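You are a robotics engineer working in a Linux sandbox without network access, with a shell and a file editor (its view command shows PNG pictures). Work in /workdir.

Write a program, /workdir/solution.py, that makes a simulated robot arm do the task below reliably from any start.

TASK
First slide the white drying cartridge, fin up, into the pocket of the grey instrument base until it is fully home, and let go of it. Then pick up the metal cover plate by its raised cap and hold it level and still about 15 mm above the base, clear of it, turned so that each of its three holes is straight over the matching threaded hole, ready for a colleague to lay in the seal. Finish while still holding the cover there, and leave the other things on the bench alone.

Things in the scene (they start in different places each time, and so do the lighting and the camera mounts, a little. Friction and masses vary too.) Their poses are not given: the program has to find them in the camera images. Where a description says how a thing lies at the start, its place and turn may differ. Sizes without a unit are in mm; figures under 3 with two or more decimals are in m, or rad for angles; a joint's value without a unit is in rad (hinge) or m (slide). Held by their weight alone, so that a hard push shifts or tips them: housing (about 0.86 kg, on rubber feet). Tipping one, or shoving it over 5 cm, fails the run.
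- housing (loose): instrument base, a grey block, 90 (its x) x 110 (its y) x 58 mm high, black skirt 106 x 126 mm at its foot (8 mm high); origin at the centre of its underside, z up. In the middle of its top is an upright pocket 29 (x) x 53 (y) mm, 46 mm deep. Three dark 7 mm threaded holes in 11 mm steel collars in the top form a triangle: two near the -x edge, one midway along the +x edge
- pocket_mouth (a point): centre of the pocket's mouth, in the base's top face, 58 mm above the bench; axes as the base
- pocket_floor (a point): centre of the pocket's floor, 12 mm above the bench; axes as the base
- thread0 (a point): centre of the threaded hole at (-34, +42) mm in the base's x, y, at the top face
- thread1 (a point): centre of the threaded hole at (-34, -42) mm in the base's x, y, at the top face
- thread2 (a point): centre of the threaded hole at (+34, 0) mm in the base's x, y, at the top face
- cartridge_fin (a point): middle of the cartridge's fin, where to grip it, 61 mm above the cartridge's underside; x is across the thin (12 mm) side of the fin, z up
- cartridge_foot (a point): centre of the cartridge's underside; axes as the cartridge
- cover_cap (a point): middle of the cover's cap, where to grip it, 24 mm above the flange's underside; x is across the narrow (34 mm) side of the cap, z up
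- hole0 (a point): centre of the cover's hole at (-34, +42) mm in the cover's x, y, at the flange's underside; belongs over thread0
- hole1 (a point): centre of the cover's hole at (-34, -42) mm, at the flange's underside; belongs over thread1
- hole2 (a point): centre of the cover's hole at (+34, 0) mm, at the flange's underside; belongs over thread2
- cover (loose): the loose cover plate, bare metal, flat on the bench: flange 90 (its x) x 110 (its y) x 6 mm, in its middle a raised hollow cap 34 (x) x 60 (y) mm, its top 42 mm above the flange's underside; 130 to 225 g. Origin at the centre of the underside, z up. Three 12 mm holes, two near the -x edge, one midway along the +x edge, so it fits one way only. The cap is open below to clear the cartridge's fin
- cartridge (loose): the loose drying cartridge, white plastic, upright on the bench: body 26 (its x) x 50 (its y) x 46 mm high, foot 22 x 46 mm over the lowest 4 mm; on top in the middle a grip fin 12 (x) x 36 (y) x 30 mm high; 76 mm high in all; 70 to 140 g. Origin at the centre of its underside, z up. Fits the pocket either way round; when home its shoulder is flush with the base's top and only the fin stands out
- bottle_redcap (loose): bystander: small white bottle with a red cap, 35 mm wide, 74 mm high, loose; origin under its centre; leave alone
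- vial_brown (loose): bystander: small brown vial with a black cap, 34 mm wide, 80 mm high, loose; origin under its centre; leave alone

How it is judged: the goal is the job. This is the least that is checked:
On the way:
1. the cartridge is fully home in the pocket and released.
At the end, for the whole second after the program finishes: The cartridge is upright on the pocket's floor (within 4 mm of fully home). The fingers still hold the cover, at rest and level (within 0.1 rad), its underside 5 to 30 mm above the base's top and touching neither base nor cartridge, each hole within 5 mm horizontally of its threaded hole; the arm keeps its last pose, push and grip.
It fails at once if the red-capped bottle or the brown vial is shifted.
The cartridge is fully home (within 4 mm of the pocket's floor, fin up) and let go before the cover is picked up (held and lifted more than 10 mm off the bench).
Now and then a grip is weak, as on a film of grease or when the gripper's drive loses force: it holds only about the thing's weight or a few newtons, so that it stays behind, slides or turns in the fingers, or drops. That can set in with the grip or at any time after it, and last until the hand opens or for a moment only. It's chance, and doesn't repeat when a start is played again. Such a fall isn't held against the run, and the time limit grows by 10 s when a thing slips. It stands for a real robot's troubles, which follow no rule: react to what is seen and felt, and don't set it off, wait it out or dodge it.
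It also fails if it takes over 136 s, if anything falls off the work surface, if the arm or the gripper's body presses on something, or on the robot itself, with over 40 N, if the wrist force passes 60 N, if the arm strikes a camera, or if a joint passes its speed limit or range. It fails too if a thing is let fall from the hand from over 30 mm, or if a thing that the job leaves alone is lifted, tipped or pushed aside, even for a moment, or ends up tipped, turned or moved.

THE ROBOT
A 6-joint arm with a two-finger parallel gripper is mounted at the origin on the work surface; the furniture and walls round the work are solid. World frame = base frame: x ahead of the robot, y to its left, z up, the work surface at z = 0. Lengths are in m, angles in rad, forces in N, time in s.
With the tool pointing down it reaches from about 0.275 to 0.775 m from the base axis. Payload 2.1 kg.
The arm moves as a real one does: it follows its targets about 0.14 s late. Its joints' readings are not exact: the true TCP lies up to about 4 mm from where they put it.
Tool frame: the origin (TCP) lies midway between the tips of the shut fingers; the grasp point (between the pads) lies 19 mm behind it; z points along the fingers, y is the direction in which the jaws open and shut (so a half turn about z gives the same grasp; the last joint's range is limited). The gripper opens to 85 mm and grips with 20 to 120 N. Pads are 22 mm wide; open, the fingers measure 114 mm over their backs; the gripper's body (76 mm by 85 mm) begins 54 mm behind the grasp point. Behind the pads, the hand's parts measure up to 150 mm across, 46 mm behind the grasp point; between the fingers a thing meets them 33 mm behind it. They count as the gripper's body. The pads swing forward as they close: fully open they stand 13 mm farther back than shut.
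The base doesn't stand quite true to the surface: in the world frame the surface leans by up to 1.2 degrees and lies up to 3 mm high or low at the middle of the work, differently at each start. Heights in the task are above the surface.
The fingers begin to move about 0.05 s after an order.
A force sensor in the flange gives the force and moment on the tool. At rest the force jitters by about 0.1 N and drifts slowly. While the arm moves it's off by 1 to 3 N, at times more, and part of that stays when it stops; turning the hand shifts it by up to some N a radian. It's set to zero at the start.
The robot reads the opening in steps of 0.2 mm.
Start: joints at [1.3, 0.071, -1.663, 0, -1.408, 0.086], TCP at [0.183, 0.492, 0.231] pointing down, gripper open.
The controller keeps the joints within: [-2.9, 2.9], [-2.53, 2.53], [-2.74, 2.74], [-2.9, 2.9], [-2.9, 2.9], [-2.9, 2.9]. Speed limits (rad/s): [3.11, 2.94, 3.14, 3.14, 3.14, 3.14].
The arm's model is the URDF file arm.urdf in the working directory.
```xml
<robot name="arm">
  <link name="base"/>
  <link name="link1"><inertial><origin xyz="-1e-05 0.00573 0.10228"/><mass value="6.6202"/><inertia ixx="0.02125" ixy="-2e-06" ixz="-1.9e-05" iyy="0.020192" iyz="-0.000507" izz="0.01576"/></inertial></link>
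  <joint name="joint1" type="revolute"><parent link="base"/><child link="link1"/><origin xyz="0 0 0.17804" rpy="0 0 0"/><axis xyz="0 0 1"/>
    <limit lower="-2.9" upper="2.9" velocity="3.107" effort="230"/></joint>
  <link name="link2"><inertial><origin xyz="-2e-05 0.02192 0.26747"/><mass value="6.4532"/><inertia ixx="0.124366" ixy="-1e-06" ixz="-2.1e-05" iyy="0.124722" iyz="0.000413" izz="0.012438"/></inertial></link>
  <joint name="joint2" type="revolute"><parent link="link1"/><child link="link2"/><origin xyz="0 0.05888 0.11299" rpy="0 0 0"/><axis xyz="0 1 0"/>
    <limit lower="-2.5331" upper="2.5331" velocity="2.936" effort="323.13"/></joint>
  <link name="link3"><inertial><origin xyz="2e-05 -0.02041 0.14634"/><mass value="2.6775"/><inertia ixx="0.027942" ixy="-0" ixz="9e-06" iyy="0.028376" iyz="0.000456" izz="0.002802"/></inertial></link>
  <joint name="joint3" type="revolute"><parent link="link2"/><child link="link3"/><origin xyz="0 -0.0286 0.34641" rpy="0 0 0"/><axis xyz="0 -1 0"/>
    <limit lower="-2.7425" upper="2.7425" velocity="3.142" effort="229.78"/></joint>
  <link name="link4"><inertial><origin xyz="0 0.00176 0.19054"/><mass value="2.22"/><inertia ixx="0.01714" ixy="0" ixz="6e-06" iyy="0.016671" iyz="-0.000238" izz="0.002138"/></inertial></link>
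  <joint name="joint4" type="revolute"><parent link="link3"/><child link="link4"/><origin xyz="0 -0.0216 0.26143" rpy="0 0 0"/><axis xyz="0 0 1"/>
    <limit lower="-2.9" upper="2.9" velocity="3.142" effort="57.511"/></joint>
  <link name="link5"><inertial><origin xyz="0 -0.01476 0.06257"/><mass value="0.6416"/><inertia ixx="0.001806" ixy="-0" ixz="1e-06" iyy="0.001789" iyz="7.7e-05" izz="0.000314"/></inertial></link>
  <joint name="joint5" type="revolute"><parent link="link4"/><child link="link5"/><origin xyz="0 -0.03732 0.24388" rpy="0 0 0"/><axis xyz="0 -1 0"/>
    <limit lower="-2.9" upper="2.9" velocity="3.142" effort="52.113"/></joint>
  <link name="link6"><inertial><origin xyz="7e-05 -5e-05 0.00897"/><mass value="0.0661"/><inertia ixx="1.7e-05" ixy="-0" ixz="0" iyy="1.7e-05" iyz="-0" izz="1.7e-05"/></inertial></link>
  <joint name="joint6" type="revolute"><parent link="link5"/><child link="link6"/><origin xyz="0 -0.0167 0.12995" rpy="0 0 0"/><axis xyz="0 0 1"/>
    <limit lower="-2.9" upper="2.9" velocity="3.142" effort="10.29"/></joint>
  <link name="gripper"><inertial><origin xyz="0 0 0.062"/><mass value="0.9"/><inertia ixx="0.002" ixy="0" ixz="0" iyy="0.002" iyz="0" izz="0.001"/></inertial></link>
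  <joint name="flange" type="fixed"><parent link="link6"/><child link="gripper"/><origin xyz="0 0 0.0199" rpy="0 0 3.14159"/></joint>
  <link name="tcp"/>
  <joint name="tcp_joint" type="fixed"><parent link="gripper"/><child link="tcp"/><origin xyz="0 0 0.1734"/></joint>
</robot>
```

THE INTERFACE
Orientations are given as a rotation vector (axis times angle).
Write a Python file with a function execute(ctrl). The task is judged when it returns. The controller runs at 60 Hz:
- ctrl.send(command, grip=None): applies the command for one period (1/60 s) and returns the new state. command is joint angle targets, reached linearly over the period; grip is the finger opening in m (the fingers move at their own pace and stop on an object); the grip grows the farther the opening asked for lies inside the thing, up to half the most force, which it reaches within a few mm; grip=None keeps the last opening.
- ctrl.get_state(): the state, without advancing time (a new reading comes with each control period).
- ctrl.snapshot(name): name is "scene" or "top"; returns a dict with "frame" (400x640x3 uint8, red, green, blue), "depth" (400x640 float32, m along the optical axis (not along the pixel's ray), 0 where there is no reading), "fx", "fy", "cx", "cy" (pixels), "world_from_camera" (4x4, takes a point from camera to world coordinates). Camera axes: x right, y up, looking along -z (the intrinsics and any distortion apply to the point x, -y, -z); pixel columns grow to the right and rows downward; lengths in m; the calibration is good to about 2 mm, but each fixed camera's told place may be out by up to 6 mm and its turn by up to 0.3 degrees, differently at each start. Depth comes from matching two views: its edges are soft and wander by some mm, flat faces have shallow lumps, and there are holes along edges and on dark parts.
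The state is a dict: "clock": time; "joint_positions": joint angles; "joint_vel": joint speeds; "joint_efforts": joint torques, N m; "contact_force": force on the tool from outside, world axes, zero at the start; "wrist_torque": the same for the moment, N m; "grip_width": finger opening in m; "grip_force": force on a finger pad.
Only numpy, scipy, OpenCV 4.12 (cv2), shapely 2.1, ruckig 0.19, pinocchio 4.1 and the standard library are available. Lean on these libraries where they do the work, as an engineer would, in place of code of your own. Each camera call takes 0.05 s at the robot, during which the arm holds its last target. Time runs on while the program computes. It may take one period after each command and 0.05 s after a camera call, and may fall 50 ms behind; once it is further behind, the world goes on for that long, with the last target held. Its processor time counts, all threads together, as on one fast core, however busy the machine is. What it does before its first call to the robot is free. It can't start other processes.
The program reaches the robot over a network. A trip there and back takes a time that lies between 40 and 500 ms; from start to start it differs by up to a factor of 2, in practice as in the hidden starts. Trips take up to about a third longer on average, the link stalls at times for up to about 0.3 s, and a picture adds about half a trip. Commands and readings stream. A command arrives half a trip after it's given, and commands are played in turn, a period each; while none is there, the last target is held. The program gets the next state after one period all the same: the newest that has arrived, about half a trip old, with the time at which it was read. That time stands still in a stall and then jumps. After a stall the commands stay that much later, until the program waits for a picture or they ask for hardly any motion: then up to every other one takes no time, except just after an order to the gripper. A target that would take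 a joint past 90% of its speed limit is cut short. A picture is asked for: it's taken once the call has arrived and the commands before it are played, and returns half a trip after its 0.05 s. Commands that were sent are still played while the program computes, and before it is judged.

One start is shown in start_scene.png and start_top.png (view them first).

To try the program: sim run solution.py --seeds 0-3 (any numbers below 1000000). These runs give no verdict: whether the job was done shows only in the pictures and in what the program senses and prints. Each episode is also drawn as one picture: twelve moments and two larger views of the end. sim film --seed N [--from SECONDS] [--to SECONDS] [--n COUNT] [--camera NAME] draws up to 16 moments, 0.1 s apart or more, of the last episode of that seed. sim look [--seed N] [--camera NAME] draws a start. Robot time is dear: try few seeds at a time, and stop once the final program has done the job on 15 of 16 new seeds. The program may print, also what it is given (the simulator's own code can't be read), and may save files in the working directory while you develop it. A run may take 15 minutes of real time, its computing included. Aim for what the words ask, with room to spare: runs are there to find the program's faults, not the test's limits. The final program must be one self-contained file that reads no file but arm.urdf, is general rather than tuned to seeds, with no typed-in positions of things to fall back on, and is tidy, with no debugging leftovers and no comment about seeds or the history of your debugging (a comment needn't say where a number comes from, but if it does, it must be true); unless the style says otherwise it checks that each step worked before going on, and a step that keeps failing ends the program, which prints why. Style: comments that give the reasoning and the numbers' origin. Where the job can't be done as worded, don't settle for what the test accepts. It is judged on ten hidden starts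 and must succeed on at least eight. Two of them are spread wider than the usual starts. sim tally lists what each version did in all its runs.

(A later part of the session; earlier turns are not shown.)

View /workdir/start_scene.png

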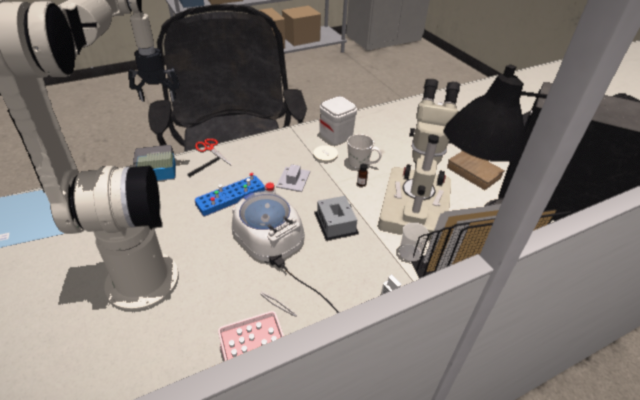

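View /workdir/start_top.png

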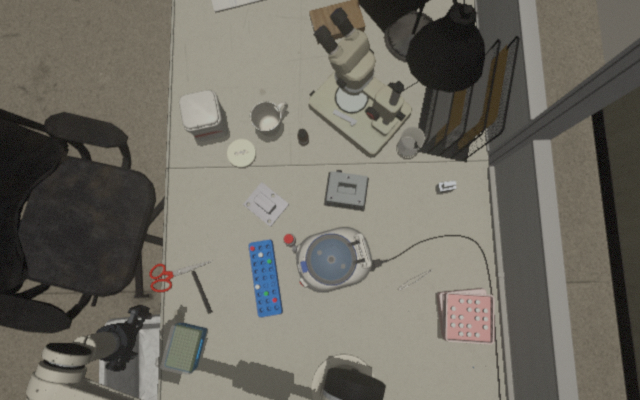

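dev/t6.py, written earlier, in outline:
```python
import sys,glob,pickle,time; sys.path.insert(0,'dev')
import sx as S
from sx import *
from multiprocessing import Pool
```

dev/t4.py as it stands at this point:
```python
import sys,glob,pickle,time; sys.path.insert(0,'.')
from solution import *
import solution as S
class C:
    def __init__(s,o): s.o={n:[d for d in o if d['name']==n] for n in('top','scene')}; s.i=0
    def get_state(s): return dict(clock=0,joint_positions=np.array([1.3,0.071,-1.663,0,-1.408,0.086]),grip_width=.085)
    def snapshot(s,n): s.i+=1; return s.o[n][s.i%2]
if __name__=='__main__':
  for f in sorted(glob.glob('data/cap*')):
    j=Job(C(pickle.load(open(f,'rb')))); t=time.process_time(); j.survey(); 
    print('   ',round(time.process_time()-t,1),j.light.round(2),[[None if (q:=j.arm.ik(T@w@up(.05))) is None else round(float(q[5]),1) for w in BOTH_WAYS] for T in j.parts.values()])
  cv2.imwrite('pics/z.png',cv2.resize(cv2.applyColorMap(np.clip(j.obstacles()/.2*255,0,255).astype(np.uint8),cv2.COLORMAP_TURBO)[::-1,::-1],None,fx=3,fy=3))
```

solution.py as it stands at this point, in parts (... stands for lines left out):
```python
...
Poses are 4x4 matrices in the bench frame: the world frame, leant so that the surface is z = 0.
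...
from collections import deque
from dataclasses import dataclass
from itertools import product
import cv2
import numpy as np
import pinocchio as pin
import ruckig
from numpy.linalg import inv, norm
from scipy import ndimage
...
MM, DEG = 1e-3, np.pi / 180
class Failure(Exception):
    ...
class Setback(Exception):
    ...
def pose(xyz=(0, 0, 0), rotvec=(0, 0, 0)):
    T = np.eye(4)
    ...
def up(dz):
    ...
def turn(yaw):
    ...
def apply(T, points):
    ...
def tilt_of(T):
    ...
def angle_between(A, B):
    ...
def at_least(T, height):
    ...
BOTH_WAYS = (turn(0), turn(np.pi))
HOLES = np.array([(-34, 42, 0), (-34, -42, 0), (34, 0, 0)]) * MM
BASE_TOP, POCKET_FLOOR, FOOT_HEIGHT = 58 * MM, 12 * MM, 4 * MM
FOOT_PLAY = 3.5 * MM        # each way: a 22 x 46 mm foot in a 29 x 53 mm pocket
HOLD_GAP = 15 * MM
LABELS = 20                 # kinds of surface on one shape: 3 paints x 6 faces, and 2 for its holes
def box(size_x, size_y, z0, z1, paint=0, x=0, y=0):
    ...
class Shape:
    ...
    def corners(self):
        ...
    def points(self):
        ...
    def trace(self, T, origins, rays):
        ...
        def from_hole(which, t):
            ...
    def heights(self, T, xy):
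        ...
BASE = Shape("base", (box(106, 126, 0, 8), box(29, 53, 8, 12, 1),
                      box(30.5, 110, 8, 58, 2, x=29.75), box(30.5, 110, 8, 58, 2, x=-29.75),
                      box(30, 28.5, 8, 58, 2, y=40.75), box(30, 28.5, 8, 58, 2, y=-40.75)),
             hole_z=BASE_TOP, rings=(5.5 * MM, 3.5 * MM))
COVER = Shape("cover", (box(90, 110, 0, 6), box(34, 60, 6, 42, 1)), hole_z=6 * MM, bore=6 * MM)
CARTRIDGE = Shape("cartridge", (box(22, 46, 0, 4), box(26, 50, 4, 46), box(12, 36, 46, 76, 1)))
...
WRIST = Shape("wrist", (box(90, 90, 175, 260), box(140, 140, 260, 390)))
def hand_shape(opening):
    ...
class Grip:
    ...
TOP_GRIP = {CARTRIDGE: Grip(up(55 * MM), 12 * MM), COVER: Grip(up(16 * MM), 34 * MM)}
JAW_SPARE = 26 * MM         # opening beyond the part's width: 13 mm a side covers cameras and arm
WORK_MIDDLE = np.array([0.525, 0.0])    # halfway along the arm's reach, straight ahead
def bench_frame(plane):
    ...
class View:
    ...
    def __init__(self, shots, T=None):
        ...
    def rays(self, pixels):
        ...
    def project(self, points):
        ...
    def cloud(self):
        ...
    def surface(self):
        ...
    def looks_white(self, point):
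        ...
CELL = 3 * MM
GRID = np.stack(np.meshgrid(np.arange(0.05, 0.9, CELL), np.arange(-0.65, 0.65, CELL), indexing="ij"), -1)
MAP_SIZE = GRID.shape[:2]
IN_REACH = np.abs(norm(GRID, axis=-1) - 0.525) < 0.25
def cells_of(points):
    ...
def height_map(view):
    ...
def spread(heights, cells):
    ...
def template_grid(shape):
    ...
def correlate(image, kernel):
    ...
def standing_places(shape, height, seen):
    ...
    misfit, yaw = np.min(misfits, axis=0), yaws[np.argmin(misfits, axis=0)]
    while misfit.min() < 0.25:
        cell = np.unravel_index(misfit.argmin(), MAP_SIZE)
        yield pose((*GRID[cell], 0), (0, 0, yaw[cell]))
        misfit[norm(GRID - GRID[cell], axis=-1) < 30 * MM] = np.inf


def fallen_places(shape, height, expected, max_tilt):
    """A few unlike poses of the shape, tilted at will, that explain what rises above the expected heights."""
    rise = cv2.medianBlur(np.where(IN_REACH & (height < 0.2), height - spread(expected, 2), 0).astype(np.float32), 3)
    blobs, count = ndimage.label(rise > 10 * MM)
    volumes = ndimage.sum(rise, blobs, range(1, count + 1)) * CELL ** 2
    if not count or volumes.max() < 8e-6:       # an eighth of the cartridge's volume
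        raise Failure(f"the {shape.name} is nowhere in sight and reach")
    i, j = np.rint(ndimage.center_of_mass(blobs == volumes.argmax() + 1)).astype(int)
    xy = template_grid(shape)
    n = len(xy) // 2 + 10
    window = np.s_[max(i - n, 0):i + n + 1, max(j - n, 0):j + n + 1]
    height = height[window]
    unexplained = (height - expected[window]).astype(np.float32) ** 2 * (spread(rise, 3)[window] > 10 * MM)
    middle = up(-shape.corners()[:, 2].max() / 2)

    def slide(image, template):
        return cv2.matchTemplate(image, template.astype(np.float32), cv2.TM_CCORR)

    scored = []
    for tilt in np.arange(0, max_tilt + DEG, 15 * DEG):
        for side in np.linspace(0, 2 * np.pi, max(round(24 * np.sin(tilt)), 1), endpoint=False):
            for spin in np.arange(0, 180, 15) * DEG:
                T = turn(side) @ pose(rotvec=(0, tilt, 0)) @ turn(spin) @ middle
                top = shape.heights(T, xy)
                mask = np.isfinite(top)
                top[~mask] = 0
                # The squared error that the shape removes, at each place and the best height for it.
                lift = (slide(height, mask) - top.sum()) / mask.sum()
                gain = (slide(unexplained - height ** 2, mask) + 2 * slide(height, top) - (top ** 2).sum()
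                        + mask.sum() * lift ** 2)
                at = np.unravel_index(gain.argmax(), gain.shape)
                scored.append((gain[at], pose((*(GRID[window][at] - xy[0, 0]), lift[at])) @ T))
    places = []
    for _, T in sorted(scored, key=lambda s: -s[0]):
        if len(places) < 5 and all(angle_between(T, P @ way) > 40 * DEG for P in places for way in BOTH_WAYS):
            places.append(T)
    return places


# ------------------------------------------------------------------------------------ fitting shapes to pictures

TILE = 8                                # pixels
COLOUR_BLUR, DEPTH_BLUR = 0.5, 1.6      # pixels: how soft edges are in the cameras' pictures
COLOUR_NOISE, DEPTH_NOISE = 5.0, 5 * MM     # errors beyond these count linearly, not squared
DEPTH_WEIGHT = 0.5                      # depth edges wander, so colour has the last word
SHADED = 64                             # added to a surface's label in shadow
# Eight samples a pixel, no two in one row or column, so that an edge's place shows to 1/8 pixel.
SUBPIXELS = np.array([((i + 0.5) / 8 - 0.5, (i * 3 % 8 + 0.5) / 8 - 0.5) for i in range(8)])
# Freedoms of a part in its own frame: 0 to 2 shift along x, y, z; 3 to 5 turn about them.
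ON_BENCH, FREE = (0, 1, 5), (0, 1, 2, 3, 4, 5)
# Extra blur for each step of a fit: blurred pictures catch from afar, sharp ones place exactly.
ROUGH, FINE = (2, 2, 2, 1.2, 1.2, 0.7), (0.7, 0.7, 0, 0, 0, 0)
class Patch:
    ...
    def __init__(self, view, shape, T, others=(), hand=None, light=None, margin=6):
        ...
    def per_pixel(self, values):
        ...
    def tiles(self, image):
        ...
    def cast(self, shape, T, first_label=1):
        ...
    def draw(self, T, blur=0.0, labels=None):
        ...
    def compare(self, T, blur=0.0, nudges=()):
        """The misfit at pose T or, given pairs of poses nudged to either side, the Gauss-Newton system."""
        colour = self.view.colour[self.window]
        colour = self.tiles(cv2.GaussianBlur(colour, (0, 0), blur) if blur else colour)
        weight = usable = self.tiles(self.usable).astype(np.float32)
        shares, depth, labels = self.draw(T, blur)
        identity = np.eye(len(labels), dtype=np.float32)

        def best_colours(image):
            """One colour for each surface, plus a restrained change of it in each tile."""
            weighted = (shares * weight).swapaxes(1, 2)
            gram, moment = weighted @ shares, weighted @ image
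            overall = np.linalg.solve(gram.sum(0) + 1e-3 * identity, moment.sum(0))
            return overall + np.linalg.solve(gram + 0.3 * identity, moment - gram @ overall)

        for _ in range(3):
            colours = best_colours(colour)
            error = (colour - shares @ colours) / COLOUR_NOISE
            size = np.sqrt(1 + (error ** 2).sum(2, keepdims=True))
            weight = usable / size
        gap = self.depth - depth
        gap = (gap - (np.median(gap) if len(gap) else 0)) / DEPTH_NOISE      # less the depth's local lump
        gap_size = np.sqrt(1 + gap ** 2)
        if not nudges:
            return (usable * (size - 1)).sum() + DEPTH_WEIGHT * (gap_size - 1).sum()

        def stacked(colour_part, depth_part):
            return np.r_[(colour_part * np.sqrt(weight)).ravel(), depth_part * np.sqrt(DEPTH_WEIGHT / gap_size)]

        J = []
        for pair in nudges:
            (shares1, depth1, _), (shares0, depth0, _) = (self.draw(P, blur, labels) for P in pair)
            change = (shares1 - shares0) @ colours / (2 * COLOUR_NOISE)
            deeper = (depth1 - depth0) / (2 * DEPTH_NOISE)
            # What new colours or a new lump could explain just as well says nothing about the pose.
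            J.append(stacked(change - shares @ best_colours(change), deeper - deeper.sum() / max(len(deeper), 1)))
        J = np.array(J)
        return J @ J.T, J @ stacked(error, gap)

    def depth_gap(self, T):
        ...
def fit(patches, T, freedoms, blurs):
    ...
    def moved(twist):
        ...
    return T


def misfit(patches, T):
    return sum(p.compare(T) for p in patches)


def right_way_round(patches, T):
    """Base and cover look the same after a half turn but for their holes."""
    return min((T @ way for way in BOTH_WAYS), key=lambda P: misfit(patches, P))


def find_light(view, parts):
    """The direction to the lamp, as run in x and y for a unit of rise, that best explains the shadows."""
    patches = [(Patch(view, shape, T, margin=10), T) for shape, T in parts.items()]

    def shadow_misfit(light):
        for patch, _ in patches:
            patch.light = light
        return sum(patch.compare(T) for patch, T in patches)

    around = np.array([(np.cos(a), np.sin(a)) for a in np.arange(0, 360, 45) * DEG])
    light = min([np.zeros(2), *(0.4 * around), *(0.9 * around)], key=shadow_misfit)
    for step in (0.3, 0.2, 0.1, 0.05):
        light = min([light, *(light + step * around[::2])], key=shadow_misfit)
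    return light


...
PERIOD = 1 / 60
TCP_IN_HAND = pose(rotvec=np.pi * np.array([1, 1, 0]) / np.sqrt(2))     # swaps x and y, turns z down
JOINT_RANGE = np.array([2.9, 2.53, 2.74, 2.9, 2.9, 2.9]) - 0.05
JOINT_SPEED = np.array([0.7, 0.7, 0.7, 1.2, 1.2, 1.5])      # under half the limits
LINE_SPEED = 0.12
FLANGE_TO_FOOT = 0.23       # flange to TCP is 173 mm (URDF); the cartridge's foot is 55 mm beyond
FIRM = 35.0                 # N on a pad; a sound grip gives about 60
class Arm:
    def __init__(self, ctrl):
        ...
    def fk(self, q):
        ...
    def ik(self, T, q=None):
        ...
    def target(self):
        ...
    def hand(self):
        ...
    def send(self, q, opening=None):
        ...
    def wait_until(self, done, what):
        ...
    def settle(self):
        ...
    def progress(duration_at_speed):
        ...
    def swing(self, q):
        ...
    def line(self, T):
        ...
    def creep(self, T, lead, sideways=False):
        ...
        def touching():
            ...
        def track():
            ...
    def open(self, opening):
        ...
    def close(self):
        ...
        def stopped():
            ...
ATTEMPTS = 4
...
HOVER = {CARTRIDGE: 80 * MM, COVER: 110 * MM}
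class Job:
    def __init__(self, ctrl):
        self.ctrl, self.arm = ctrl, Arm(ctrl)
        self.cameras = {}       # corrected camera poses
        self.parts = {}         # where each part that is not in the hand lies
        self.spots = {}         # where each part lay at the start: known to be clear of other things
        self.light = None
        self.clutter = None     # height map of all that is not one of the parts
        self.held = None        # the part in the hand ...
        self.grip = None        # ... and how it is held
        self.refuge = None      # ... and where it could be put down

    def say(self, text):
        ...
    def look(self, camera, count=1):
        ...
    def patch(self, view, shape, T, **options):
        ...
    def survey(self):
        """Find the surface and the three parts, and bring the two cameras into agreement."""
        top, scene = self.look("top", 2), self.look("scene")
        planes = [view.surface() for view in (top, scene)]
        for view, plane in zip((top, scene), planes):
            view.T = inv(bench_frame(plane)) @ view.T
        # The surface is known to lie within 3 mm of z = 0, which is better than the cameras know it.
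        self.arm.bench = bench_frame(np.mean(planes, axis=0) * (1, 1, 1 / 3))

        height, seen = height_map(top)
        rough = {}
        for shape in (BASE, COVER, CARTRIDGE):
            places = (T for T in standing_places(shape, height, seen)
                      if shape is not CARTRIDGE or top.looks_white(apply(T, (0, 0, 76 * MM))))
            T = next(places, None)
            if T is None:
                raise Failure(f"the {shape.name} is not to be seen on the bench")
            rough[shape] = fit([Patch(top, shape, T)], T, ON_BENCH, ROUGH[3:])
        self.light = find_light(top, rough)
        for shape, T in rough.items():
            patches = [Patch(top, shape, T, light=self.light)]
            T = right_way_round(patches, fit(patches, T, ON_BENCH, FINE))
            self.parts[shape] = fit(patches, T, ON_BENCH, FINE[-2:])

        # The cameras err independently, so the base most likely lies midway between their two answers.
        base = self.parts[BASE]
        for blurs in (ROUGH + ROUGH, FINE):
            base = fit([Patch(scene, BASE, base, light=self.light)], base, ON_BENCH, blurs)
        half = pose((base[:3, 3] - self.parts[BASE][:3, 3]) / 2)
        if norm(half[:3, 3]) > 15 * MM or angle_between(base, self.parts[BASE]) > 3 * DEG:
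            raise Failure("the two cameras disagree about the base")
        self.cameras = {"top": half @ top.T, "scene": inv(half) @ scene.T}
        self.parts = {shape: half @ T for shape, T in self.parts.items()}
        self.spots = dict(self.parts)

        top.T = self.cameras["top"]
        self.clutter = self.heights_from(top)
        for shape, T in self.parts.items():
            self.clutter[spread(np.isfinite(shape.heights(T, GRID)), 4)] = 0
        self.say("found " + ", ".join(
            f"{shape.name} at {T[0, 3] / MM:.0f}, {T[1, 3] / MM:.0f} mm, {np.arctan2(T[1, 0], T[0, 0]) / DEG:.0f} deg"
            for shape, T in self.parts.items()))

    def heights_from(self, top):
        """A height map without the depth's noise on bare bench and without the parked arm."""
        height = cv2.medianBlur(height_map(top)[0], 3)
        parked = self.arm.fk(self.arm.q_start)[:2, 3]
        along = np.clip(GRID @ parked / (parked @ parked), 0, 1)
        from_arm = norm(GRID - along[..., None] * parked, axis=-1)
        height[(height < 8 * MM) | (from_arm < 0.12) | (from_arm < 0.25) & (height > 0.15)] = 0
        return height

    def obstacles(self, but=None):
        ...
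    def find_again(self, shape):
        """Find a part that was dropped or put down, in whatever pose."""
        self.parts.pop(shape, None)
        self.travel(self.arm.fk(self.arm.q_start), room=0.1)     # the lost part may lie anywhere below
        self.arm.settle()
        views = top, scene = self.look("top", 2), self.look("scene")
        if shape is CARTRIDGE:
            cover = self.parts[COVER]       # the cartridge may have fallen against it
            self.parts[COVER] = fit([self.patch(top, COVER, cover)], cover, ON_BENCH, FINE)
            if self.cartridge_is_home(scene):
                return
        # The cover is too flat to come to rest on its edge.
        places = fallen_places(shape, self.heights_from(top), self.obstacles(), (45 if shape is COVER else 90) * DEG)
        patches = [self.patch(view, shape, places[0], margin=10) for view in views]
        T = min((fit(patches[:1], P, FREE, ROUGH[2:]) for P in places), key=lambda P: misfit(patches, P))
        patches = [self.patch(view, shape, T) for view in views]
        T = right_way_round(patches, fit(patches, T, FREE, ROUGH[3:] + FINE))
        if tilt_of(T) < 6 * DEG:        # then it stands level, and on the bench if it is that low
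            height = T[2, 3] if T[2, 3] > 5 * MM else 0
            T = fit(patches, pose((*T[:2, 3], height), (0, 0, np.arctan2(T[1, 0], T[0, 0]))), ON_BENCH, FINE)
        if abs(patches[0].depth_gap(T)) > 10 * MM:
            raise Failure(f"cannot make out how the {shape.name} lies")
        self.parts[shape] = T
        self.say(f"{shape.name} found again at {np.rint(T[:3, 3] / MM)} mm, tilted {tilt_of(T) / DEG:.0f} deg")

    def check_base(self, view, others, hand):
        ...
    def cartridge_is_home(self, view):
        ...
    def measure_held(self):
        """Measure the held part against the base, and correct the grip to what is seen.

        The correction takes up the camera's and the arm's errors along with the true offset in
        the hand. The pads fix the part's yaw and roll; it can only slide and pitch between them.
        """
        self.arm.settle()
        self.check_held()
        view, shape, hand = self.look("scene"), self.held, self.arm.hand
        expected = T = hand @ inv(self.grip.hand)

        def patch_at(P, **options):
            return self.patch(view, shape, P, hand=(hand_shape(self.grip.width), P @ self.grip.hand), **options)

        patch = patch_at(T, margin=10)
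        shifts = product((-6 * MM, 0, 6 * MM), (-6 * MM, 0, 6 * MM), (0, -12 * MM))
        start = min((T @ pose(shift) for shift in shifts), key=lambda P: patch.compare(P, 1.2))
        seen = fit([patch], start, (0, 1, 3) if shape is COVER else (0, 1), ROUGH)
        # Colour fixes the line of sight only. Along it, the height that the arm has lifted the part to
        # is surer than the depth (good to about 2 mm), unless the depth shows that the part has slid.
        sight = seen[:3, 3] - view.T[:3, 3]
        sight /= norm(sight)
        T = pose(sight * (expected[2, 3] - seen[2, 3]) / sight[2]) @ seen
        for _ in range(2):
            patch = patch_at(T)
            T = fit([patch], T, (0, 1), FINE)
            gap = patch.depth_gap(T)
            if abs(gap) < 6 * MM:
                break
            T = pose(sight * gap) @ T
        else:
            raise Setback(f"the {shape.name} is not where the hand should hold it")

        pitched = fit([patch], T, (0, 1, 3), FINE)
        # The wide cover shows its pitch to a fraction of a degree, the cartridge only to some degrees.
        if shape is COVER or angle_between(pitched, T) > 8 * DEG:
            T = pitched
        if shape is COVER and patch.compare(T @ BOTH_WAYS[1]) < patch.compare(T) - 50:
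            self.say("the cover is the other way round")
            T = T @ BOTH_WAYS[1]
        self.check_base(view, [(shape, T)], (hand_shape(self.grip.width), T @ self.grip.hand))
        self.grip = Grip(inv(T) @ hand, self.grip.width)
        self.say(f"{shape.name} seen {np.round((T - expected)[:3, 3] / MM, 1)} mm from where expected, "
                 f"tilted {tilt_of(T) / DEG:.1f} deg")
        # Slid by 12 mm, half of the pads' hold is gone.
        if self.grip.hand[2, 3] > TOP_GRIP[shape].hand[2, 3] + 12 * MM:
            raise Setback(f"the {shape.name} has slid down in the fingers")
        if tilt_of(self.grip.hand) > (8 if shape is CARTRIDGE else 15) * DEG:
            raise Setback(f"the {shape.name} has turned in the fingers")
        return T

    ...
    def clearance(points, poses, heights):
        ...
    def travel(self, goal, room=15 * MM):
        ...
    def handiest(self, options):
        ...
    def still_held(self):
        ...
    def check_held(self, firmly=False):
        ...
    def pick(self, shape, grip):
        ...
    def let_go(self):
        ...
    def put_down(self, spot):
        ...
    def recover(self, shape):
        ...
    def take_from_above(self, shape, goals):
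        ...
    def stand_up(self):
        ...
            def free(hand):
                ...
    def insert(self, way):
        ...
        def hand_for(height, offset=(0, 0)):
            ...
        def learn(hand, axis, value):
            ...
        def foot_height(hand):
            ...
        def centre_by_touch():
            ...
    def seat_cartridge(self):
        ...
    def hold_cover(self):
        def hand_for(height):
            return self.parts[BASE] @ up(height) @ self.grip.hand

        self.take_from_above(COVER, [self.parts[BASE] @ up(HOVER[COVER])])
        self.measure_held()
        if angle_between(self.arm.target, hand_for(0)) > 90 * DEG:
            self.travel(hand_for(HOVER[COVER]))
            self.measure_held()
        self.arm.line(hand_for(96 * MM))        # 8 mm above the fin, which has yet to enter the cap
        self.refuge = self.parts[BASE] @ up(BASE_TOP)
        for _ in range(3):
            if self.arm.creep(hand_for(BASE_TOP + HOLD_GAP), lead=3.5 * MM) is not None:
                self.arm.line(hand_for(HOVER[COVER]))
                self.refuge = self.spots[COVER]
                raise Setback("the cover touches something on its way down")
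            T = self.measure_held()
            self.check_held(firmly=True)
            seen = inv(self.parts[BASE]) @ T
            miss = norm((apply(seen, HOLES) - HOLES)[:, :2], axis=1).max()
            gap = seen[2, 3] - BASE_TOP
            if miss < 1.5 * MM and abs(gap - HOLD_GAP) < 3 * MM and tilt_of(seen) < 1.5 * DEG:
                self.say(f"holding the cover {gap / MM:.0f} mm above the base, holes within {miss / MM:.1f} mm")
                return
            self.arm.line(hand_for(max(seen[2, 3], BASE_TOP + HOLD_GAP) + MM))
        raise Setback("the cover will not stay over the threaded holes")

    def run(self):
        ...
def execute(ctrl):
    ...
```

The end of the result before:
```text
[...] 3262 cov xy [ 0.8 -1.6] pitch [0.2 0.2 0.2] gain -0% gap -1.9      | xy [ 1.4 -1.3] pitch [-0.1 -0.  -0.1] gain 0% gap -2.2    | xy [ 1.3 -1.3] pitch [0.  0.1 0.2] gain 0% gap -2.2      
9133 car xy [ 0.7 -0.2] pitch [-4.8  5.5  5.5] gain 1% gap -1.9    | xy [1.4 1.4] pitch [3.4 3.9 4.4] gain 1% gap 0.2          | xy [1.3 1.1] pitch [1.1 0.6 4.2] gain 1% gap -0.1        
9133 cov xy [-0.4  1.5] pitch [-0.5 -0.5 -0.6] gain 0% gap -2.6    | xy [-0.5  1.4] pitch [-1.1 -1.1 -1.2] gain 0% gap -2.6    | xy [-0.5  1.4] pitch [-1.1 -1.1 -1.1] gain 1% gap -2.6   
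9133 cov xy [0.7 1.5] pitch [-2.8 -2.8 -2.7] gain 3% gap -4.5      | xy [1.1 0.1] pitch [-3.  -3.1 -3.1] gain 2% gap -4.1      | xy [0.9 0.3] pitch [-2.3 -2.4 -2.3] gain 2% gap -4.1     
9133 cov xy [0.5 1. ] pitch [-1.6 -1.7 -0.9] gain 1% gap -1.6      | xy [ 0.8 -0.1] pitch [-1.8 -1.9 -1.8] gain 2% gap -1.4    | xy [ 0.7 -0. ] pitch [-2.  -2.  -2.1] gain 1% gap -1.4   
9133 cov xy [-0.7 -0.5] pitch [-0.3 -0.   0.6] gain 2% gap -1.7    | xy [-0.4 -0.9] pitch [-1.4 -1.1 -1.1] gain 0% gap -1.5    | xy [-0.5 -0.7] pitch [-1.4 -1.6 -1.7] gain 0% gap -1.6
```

```bash
cd /workdir; cat > dev/t7.py <<'E'
from t6 import *
S.COLOUR_AXES=(np.array([[1,1,1],[1,0,-1],[1,-2,1]]).T/np.sqrt([3,2,6])*[.5,2,2]).astype(np.float32)
for f,v,sh,T0,g,oth,L in cases:
    mk=lambda T,**k:Patch(v,sh,T,oth,(hand_shape(g[1]),T@g[0]),L,**k); o=[]
    for a in ((-5,5) if sh is COVER else (-10,10)):
        T=T0@pose((0,0,.03))@pose(rotvec=(a*DEG,0,0))@pose((0,0,-.03))
        T=fit([mk(T,margin=10)],T,(0,1),ROUGH); p=mk(T); T=fit([p],T,(0,1),FINE); P=fit([p],T,(0,1,3),FINE)
        o.append('found %.1f gain %.0f%%'%(angle_between(P,T)/DEG,100*(1-p.compare(P)/p.compare(T))))
    T=fit([mk(T0,margin=10)],T0,(0,1),ROUGH); p=mk(T); Y=fit([p],T,(0,1,5),FINE)
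    B=dict((k.name,x) for k,x in oth)['base']; Bn=fit([Patch(v,BASE,B,[(sh,Y)],(hand_shape(g[1]),Y@g[0]),L)],B,ON_BENCH,FINE)
    print(f,sh.name,o,'yaw %.1f'%(pin.log3((inv(T0)@Y)[:3,:3])[2]/DEG),'base',(Bn-B)[:2,3]*1e3,'%.1f'%(pin.log3((inv(B)@Bn)[:3,:3])[2]/DEG))
E
export OMP_NUM_THREADS=1; cd dev; ln -sf ../data .; python t7.py; cd ..; python dev/rv.py data/run_21247223262.pkl | head -12
```

View /workdir/pics/z.png

```text
9790 cartridge ['found 10.6 gain 16%', 'found 6.5 gain 2%'] yaw -4.2 base [-0.2 -0. ] 0.3
9790 cover ['found 4.3 gain 17%', 'found 5.6 gain 20%'] yaw 0.7 base [-0.5 -0.4] 0.3
9790 cover ['found 4.8 gain 17%', 'found 5.3 gain 14%'] yaw 0.1 base [-0.1 -0.2] 0.1
6896 cartridge ['found 2.8 gain 1%', 'found 8.4 gain 3%'] yaw -1.5 base [-0.1 -0.3] -0.1
6896 cover ['found 3.5 gain 4%', 'found 6.3 gain 9%'] yaw 0.1 base [ 0. -0.] -0.2
6896 cover ['found 2.0 gain 1%', 'found 6.0 gain 10%'] yaw 0.2 base [-0.2 -0.3] -0.4
3262 cartridge ['found 3.1 gain 1%', 'found 9.3 gain 5%'] yaw -5.6 base [0.1 0. ] 0.2
3262 cover ['found 5.2 gain 9%', 'found 4.9 gain 7%'] yaw -1.0 base [-0.1 -0.9] 0.1
3262 cover ['found 5.0 gain 6%', 'found 4.8 gain 6%'] yaw -2.4 base [ 0.1 -0.3] -0.0
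3262 cover ['found 5.7 gain 8%', 'found 4.3 gain 6%'] yaw -0.9 base [-0.2 -0.1] 0.1
9133 cartridge ['found 8.4 gain 2%', 'found 8.1 gain 1%'] yaw -1.7 base [0.5 0.4] -0.3
9133 cover ['found 4.3 gain 5%', 'found 5.2 gain 9%'] yaw -0.6 base [0.6 0.2] -0.4
9133 cover ['found 0.9 gain -0%', 'found 6.1 gain 6%'] yaw -0.5 base [0.6 0.2] -1.0
9133 cover ['found 0.6 gain 0%', 'found 6.8 gain 8%'] yaw -0.9 base [0.7 0.5] -0.6
9133 cover ['found 3.9 gain 0%', 'found 3.5 gain 3%'] yaw -0.6 base [ 0.3 -0.1] -0.7
scene 18.6417 cartridge 61.51627779006958 0.010763
scene 37.3083 None 0.0 0.038014
scene 49.1833 cover 59.34423699975014 0.033205
scene 57.075 cover 59.38026577234268 0.033205
scene 61.2917 cover 59.3948458135128 0.033205
top 71.5917 None 0.0 0.059998
top 72.2 None 0.0 0.059998
5.09 [-0.03  0.13  0.01] 0 85.4
8.20 [ 3.43  0.74 -0.04] 0 38.0
8.23 [2.56 0.47 0.99] 0 38.0
12.84 [0.69 1.7  4.94] 63 10.8
13.67 [ 3.08 -0.19  1.37] 62 10.8
```

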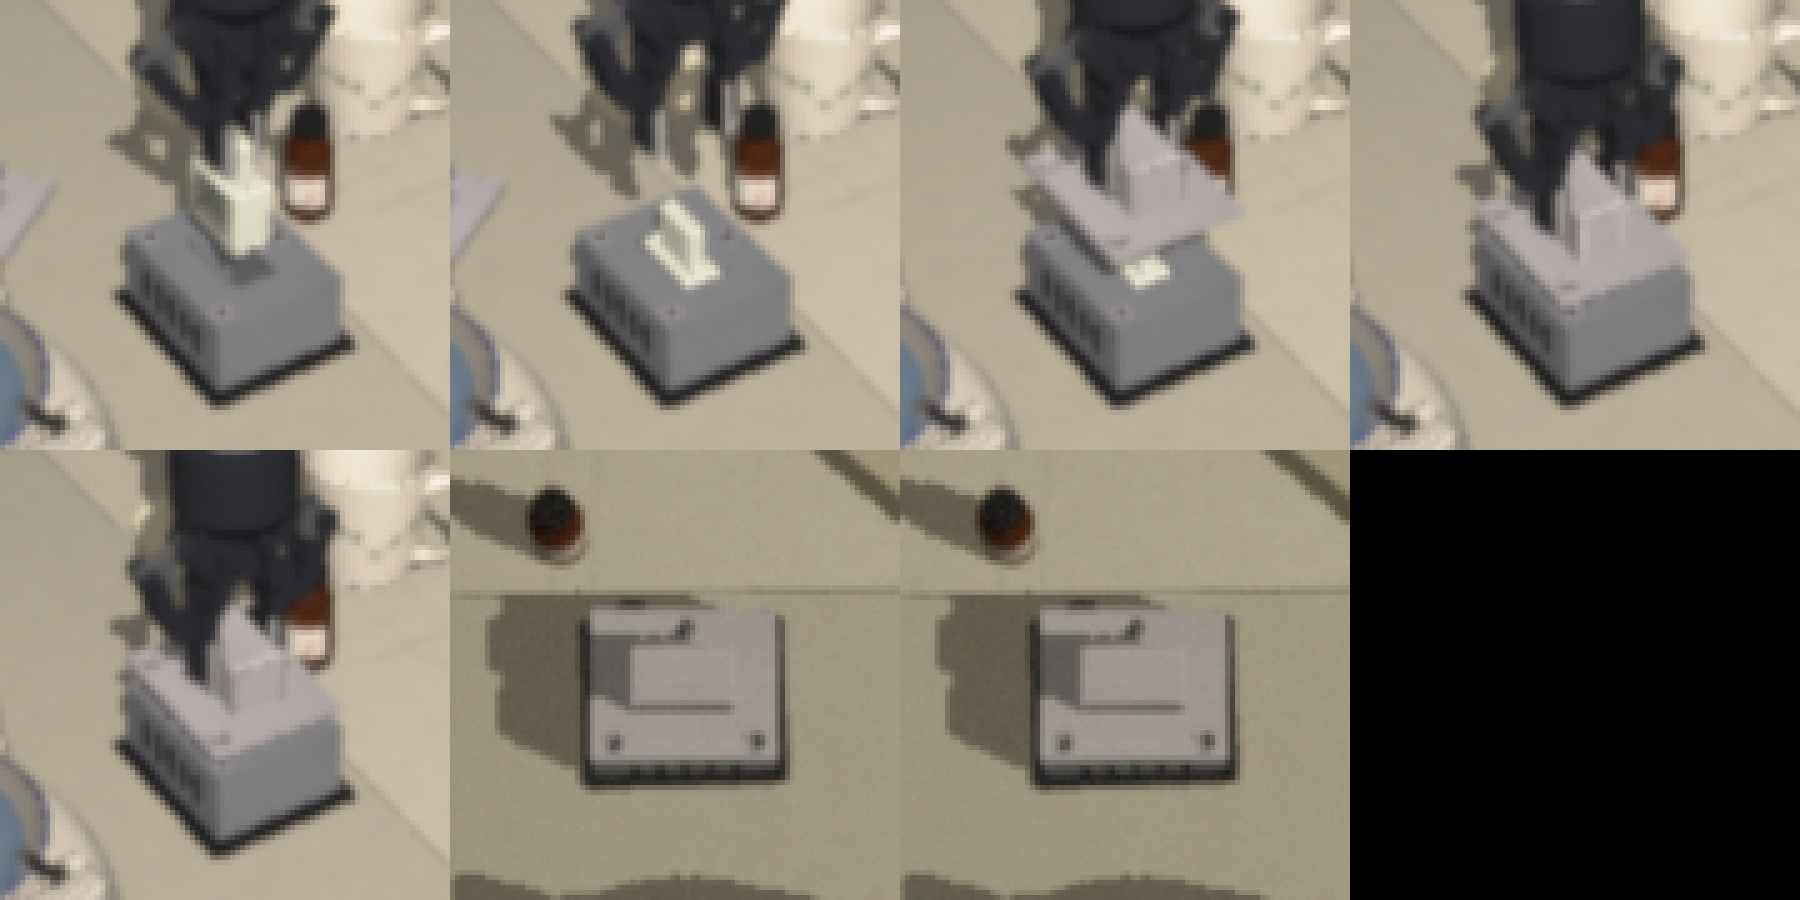

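```bash
cd /workdir; python - <<'E'
s=open('solution.py').read()
def rep(a,b):
    global s
    assert s.count(a)==1,a
    s=s.replace(a,b)
rep("""        colour = self.view.colour[self.window]
        colour = self.tiles(""","""        colour = self.view.colour[self.window] @ COLOUR_AXES
        colour = self.tiles(""")
rep("SHADED = 64 ","""# Brightness and two hue axes. Hue counts four times as much, as stray shadows hardly change it.
COLOUR_AXES = np.float32(np.array([(1, 1, 1), (1, 0, -1), (1, -2, 1)]).T / np.sqrt([3, 2, 6]) * (0.5, 2, 2))
SHADED = 64 """)
rep("start, (0, 1, 3) if shape is COVER else (0, 1), ROUGH)","start, (0, 1), ROUGH)")
rep("""        pitched = fit([patch], T, (0, 1, 3), FINE)
        # The wide cover shows its pitch to a fraction of a degree, the cartridge only to some degrees.
        if shape is COVER or angle_between(pitched, T) > 8 * DEG:
            T = pitched
""","""        # In pictures of parts that had not turned, a free pitch came to 2.6 degrees for the cover and
        # 5.5 for the cartridge, and took 2% off the misfit. Only more than that is believed.
        pitched = fit([patch], T, (0, 1, 3), FINE + FINE[2:])
        if (angle_between(pitched, T) > (3 if shape is COVER else 7) * DEG
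                and patch.compare(pitched) < 0.97 * patch.compare(T)):
            T = pitched
""")
rep("(8 if shape is CARTRIDGE else 15) * DEG","(15 if shape is COVER else 7) * DEG")
rep("if miss < 1.5 * MM and","# Half of what the task allows; any less would be chasing the pictures' scatter.\n            if miss < 2.5 * MM and")
rep("""    rise = cv2.medianBlur(np.where(IN_REACH & (height < 0.2), height - spread(expected, 2), 0).astype(np.float32), 3)
""","""    # Beside and behind tall things the heights change from one picture to the next, so they are left out.
    in_the_open = IN_REACH & (spread(np.maximum(expected, height), 8) < 0.16) & spread(seen, 1)
    rise = cv2.medianBlur(np.float32(in_the_open * (height - spread(expected, 2))), 3)
""")
rep("def fallen_places(shape, height, expected, max_tilt):","def fallen_places(shape, height, seen, expected, max_tilt):")
rep("""    window = np.s_[max(i - n, 0):i + n + 1, max(j - n, 0):j + n + 1]
""","""    i, j = np.clip((i, j), n, np.array(MAP_SIZE) - n - 1)
    window = np.s_[i - n:i + n + 1, j - n:j + n + 1]
""")
rep("""        places = fallen_places(shape, self.heights_from(top), self.obstacles(), (45 if shape is COVER else 90) * DEG)
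""","""        places = fallen_places(shape, *self.heights_from(top), self.obstacles(), (45 if shape is COVER else 90) * DEG)
""")
rep("self.clutter = self.heights_from(top)","self.clutter = self.heights_from(top)[0]")
rep("""        height = cv2.medianBlur(height_map(top)[0], 3)
""","""        height, seen = height_map(top)
        height = cv2.medianBlur(height, 3)
""")
rep("""(height > 0.15)] = 0
        return height
""","""(height > 0.15)] = 0
        return height, seen
""")
# both cameras for the final placing of the loose parts
rep("""        self.spots = dict(self.parts)

        top.T = self.cameras["top"]
""","""        top.T, scene.T = self.cameras["top"], self.cameras["scene"]
        for shape in (COVER, CARTRIDGE):
            T = self.parts[shape]
            patches = [self.patch(view, shape, T) for view in (top, scene)]
            self.parts[shape] = right_way_round(patches, fit(patches, T, ON_BENCH, FINE[2:]))
        self.spots = dict(self.parts)

""")
rep("""            T = right_way_round(patches, fit(patches, T, ON_BENCH, FINE))
            self.parts[shape] = fit(patches, T, ON_BENCH, FINE[-2:])
""","""            self.parts[shape] = right_way_round(patches, fit(patches, T, ON_BENCH, FINE))
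""")
open('solution.py','w').write(s)
E
cat > dev/t8.py <<'E'
import sys; sys.path.insert(0,'dev')
from t4 import *
from multiprocessing import Pool
import io,contextlib
def one(f):
  b=io.StringIO()
  with contextlib.redirect_stdout(b):
    o=pickle.load(open(f,'rb')); j=Job(C(o)); t=time.process_time(); j.survey(); t=time.process_time()-t; r=[]
    for sh,T in j.parts.items():
        ps=[j.patch(j.look(n,2 if n=='top' else 1),sh,T) for n in('top','scene')]
        r.append('%s yaw %s flip %s'%(sh.name[:3],[round(float(pin.log3((inv(T)@fit([p],T,ON_BENCH,FINE))[:3,:3])[2]/DEG),1) for p in ps],[round(p.compare(T@BOTH_WAYS[1])-p.compare(T)) for p in ps] if sh is not CARTRIDGE else ''))
    print('     ',round(t,1),r)
  return b.getvalue()
if __name__=='__main__': print(''.join(Pool(4).map(one,sorted(glob.glob('data/cap*')))))
E
OMP_NUM_THREADS=1 python dev/t8.py; awk 'length>120' solution.py; grep -c '^$' solution.py
```

```text
  0.0 s  found base at 544, 77 mm, -16 deg, cover at 532, -349 mm, -55 deg, cartridge at 485, 247 mm, 144 deg
      5.5 ['bas yaw [-0.1, -0.3] flip [77, 36]', 'cov yaw [0.0, -0.7] flip [110, 0]', 'car yaw [-0.1, -1.6] flip ']
  0.0 s  found base at 577, 45 mm, 3 deg, cover at 478, -254 mm, -17 deg, cartridge at 506, 242 mm, 157 deg
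      6.2 ['bas yaw [-0.0, -0.4] flip [53, 34]', 'cov yaw [0.2, -0.1] flip [110, 193]', 'car yaw [0.2, -0.2] flip ']
  0.0 s  found base at 553, -25 mm, 18 deg, cover at 574, -286 mm, 12 deg, cartridge at 590, 350 mm, 1 deg
      6.6 ['bas yaw [0.1, -0.1] flip [48, 36]', 'cov yaw [0.5, -0.3] flip [197, 54]', 'car yaw [1.3, -1.5] flip ']
  0.0 s  found base at 529, -112 mm, -20 deg, cover at 514, -281 mm, 14 deg, cartridge at 512, 219 mm, 120 deg
      5.9 ['bas yaw [-0.0, -0.2] flip [61, 61]', 'cov yaw [-0.0, -0.4] flip [115, 61]', 'car yaw [-0.7, 0.8] flip ']
  0.0 s  found base at 521, -49 mm, -19 deg, cover at 500, 263 mm, -25 deg, cartridge at 615, -254 mm, 20 deg
      6.9 ['bas yaw [-0.1, -0.1] flip [65, 46]', 'cov yaw [0.2, -0.0] flip [208, 128]', 'car yaw [0.9, 1.1] flip ']
  0.0 s  found base at 580, 132 mm, -13 deg, cover at 453, -178 mm, -45 deg, cartridge at 588, 371 mm, 171 deg
      6.1 ['bas yaw [-0.0, -0.2] flip [54, 25]', 'cov yaw [0.0, 0.1] flip [330, 181]', 'car yaw [-0.1, -0.7] flip ']
  0.0 s  found base at 590, 164 mm, -10 deg, cover at 477, -219 mm, -34 deg, cartridge at 535, 335 mm, 10 deg
      6.4 ['bas yaw [-0.0, -0.9] flip [50, 41]', 'cov yaw [0.1, 0.1] flip [153, 210]', 'car yaw [2.2, -2.7] flip ']
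  0.0 s  found base at 531, -114 mm, -14 deg, cover at 504, -273 mm, 16 deg, cartridge at 416, 371 mm, 173 deg
      6.8 ['bas yaw [0.1, -0.2] flip [32, 35]', 'cov yaw [0.5, -0.1] flip [184, 64]', 'car yaw [-2.5, -0.0] flip ']
  0.0 s  found base at 546, -115 mm, 14 deg, cover at 553, 199 mm, -6 deg, cartridge at 615, -310 mm, 144 deg
      6.6 ['bas yaw [-0.0, 0.2] flip [62, 47]', 'cov yaw [0.1, -0.3] flip [165, 53]', 'car yaw [-0.3, 0.2] flip ']
  0.0 s  found base at 578, -13 mm, -18 deg, cover at 570, 340 mm, -15 deg, cartridge at 509, -124 mm, 32 deg
      6.2 ['bas yaw [0.0, -0.4] flip [46, 42]', 'cov yaw [0.0, -0.5] flip [191, 100]', 'car yaw [1.3, -0.4] flip ']
  0.0 s  found base at 573, 17 mm, -5 deg, cover at 484, 283 mm, 22 deg, cartridge at 446, -394 mm, -2 deg
      6.3 ['bas yaw [0.0, -0.0] flip [60, 64]', 'cov yaw [-0.1, 0.8] flip [128, 1]', 'car yaw [-0.2, 0.0] flip ']
  0.0 s  found base at 582, -34 mm, -6 deg, cover at 512, -216 mm, 38 deg, cartridge at 488, 209 mm, 27 deg
      6.6 ['bas yaw [0.0, -0.5] flip [47, 36]', 'cov yaw [0.0, 0.2] flip [159, 155]', 'car yaw [0.8, -3.2] flip ']
  0.0 s  found base at 575, 47 mm, -17 deg, cover at 509, 336 mm, 22 deg, cartridge at 416, -337 mm, 10 deg
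      6.1 ['bas yaw [-0.0, -0.5] flip [46, 32]', 'cov yaw [0.1, -0.4] flip [156, 56]', 'car yaw [-0.4, -0.7] flip ']
  0.0 s  found base at 533, 148 mm, -17 deg, cover at 544, 331 mm, -0 deg, cartridge at 521, -133 mm, -11 deg
      5.8 ['bas yaw [-0.0, -0.7] flip [38, 30]', 'cov yaw [0.2, -0.4] flip [96, 59]', 'car yaw [0.9, -0.5] flip ']
  0.0 s  found base at 589, 61 mm, 1 deg, cover at 490, 260 mm, 39 deg, cartridge at 402, -325 mm, 138 deg
      6.4 ['bas yaw [-0.0, -0.0] flip [34, 18]', 'cov yaw [-0.3, -0.1] flip [71, -33]', 'car yaw [0.2, -5.0] flip ']
  0.0 s  found base at 564, 36 mm, -17 deg, cover at 542, 327 mm, -44 deg, cartridge at 587, -269 mm, -3 deg
      6.2 ['bas yaw [0.1, 0.2] flip [40, 47]', 'cov yaw [0.2, -0.0] flip [139, 66]', 'car yaw [1.0, -1.3] flip ']

185
```

```bash
cd /workdir; python - <<'E'
s=open('solution.py').read()
def rep(a,b):
    global s
    assert s.count(a)==1,a
    s=s.replace(a,b)
a=s.index("def right_way_round"); b=s.index("def find_light")
s=s[:a]+'''def right_way_round(patches, T, evidence=0.0):
    """T or its half turn, as the holes show, and the evidence for that, counting earlier evidence for T."""
    evidence += misfit(patches, T @ BOTH_WAYS[1]) - misfit(patches, T)
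    return T @ BOTH_WAYS[int(evidence < 0)], abs(evidence)


'''+s[b:]
rep("right_way_round(patches, fit(patches, T, ON_BENCH, FINE))\n","right_way_round(patches, fit(patches, T, ON_BENCH, FINE))[0]\n")
rep("""        for shape in (COVER, CARTRIDGE):
            T = self.parts[shape]
            patches = [self.patch(view, shape, T) for view in (top, scene)]
            self.parts[shape] = right_way_round(patches, fit(patches, T, ON_BENCH, FINE[2:]))
""","""        for shape, T in self.parts.items():
            patches = [self.patch(view, shape, T) for view in (top, scene)]
            self.parts[shape], self.evidence[shape] = right_way_round(patches, fit(patches, T, ON_BENCH, FINE[3:]))
""")
rep("        T = right_way_round(patches, fit(patches, T, FREE, ROUGH[3:] + FINE))","        T, self.evidence[shape] = right_way_round(patches, fit(patches, T, FREE, ROUGH[3:] + FINE))")
rep("""        if shape is COVER and patch.compare(T @ BOTH_WAYS[1]) < patch.compare(T) - 50:
            self.say("the cover is the other way round")
            T = T @ BOTH_WAYS[1]
""","""        if shape is COVER:
            T, self.evidence[shape] = right_way_round([patch], T, self.evidence[shape])
""")
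rep("        self.light = None\n","        self.evidence = {}      # how sure it is which way round each part lies\n        self.light = None\n")
rep("hand_for(0)) > 90 * DEG:\n","hand_for(0)) > 90 * DEG:      # it has proved to be the other way round\n")
open('solution.py','w').write(s)
E
cat > dev/faults.py <<'E'

def dropper(shape,cond):
    st={'n':None}
    def hook(r,q,g):
        j=r.job
        if st['n'] is None and j.held is shape and cond(j,j.arm.target@inv(j.grip.hand),j.parts[BASE]): st['n']=0; st['w']=j.grip.width; j.say('## forced drop')
        if st['n'] is not None:
            st['n']+=1
            if st['n']==1: g=st['w']+.004
            if st['n']==30: g=0.
        return q,g
    return hook
def biaser(dx,dy):
    def patch(job):
        m=job.measure_held
        def mh():
            T=m()
            if job.held is CARTRIDGE: job.grip=Grip(pose((dx*MM,dy*MM,0))@job.grip.hand,job.grip.width); job.say('## biased')
            return T
        job.measure_held=mh
    return patch
dist=lambda T,B:norm((T-B)[:2,3])
E
mk(){ n=$1; shift; cat solution.py dev/wrap.py dev/faults.py > dev/$n.py; printf '%s\n' "$@" >> dev/$n.py; }
mk a "TRUTH=False; PATCH=biaser(2.6,-2.4); HOOK=dropper(COVER,lambda j,T,B:dist(T,B)<.004 and T[2,3]<.08)"
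mk b "TRUTH=False; HOOK=dropper(CARTRIDGE,lambda j,T,B:dist(T,B)<.17 and T[2,3]>.07)"
mk c "TRUTH=False; PATCH=biaser(-1,5.5); HOOK=dropper(COVER,lambda j,T,B:dist(T,B)<.07)"
(sim run dev/a.py --seeds 2; sim run dev/b.py --seeds 12; sim run dev/c.py --seeds 13) 2>&1
```

```text
seed 2: ran (98.03 s, 12.09 s of it while the program computed)
  peaks (forces smoothed over 0.04 s; joint_speed as a share of its limit): {'wrist_N': 33.22, 'joint_speed': 0.4}
  printed:
      0.0 s  found base at 544, 77 mm, -16 deg, cover at 532, -349 mm, -55 deg, cartridge at 485, 248 mm, 144 deg
     11.4 s  holding the cartridge
     14.0 s  cartridge seen [0.1 1.1 0. ] mm from where expected, tilted 0.0 deg
     14.0 s  ## biased
     20.3 s  touched with the foot -3.7 mm above the rim
     36.5 s  stopped with the foot 0.4 mm above the pocket's floor
     39.4 s  the cartridge is home and let go
     47.7 s  holding the cover
     51.0 s  the base has moved by 1.5 mm
     51.0 s  cover seen [0.4 1.6 0. ] mm from where expected, tilted 0.0 deg
     56.1 s  ## forced drop
     58.4 s  attempt 1: the cover touches something on its way down
     70.0 s  cover found again at [ 527. -347.    0.] mm, tilted 0 deg
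     84.1 s  holding the cover
     87.4 s  cover seen [0.4 2.  0. ] mm from where expected, tilted 0.0 deg
     94.5 s  cover seen [-0.3 -0.9 -0. ] mm from where expected, tilted 0.0 deg
     94.5 s  holding the cover 15 mm above the base, holes within 1.0 mm
    data/run_21660663593.pkl
seed 2 drawn, picture: /workdir/pics/film_23_2.png
1 run
seed 12: ran (56.87 s, 8.05 s of it while the program computed)
  peaks (forces smoothed over 0.04 s; joint_speed as a share of its limit): {'wrist_N': 23.47, 'joint_speed': 0.28}
  printed:
      0.0 s  found base at 580, 132 mm, -13 deg, cover at 453, -178 mm, -45 deg, cartridge at 588, 371 mm, 171 deg
     13.6 s  holding the cartridge
     14.8 s  ## forced drop
     16.3 s  attempt 1: the cartridge is not between the fingers
     20.8 s  cartridge found again at [613. 305.   0.] mm, tilted 0 deg
     33.6 s  holding the cartridge
     36.3 s  cartridge seen [-0.   0.7  0. ] mm from where expected, tilted 0.0 deg
     51.2 s  stopped with the foot -0.3 mm above the pocket's floor
     54.3 s  attempt 2: the cartridge is not seen to be home
    Traceback (most recent call last):
      File "/workdir/dev/b.py", line 1141, in execute
        job.run()
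        ~~~~~~~^^
      File "/workdir/dev/b.py", line 1111, in run
        self.recover(shape)
        ~~~~~~~~~~~~^^^^^^^
      File "/workdir/dev/b.py", line 944, in recover
        self.find_again(shape)
        ~~~~~~~~~~~~~~~^^^^^^^
      File "/workdir/dev/b.py", line 746, in find_again
        self.travel(self.arm.fk(self.arm.q_start), room=0.1)     # the lost part may lie anywhere below
        ~~~~~~~~~~~^^^^^^^^^^^^^^^^^^^^^^^^^^^^^^^^^^^^^^^^^
      File "/workdir/dev/b.py", line 862, in travel
        arm.line(start)
        ~~~~~~~~^^^^^^^
      File "/workdir/dev/b.py", line 596, in line
        for s in self.progress(max(norm(shift) / LINE_SPEED, norm(rotation) / 0.4)):
                 ~~~~~~~~~~~~~^^^^^^^^^^^^^^^^^^^^^^^^^^^^^^^^^^^^^^^^^^^^^^^^^^^^^
      File "/workdir/dev/b.py", line 584, in progress
        ruckig.Ruckig(1).calculate(request, trajectory)
        ~~~~~~~~~~~~~~~~~~~~~~~~~~^^^^^^^^^^^^^^^^^^^^^
    ruckig.RuckigError: 
    [ruckig] error in step 1, dof: 0 input: 
    inp.current_position = [0]
    inp.current_velocity = [0]
    inp.current_acceleration = [0]
    inp.target_position = [0.1666666666666668]
    inp.target_velocity = [0]
    inp.target_acceleration = [0]
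    inp.max_velocity = [1]
    inp.max_acceleration = [3]
    inp.max_jerk = [18]
    inp.max_position = [inf]
    inp.min_position = [-inf]
    
    data/run_21761333482.pkl
seed 12 drawn, picture: /workdir/pics/film_24_12.png
1 run
seed 13: ran (96.42 s, 10.35 s of it while the program computed)
  peaks (forces smoothed over 0.04 s; joint_speed as a share of its limit): {'wrist_N': 21.8, 'joint_speed': 0.47}
  printed:
      0.0 s  found base at 590, 164 mm, -10 deg, cover at 477, -219 mm, -34 deg, cartridge at 535, 335 mm, 11 deg
     13.2 s  holding the cartridge
     15.9 s  cartridge seen [1.2 2.  0. ] mm from where expected, tilted 0.0 deg
     15.9 s  ## biased
     21.9 s  touched with the foot -0.8 mm above the rim
     23.3 s  cartridge seen [ 0.7  7.9 -0. ] mm from where expected, tilted 0.0 deg
     23.3 s  ## biased
     28.1 s  touched with the foot 0.4 mm above the rim
     29.4 s  cartridge seen [-1.3  8.5  0. ] mm from where expected, tilted 0.0 deg
     29.4 s  ## biased
     44.0 s  stopped with the foot 0.4 mm above the pocket's floor
     47.2 s  the cartridge is home and let go
     56.9 s  holding the cover
     59.1 s  ## forced drop
     60.2 s  attempt 1: the cover is not between the fingers
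     65.6 s  cover found again at [584.  10.   0.] mm, tilted 0 deg
     80.7 s  holding the cover
     84.3 s  cover seen [ 0.5 -0.6  0. ] mm from where expected, tilted 0.0 deg
     92.8 s  cover seen [-0.  -0.1  0. ] mm from where expected, tilted 0.0 deg
     92.8 s  holding the cover 15 mm above the base, holes within 0.1 mm
    data/run_21913351270.pkl
seed 13 drawn, picture: /workdir/pics/film_25_13.png
1 run
```

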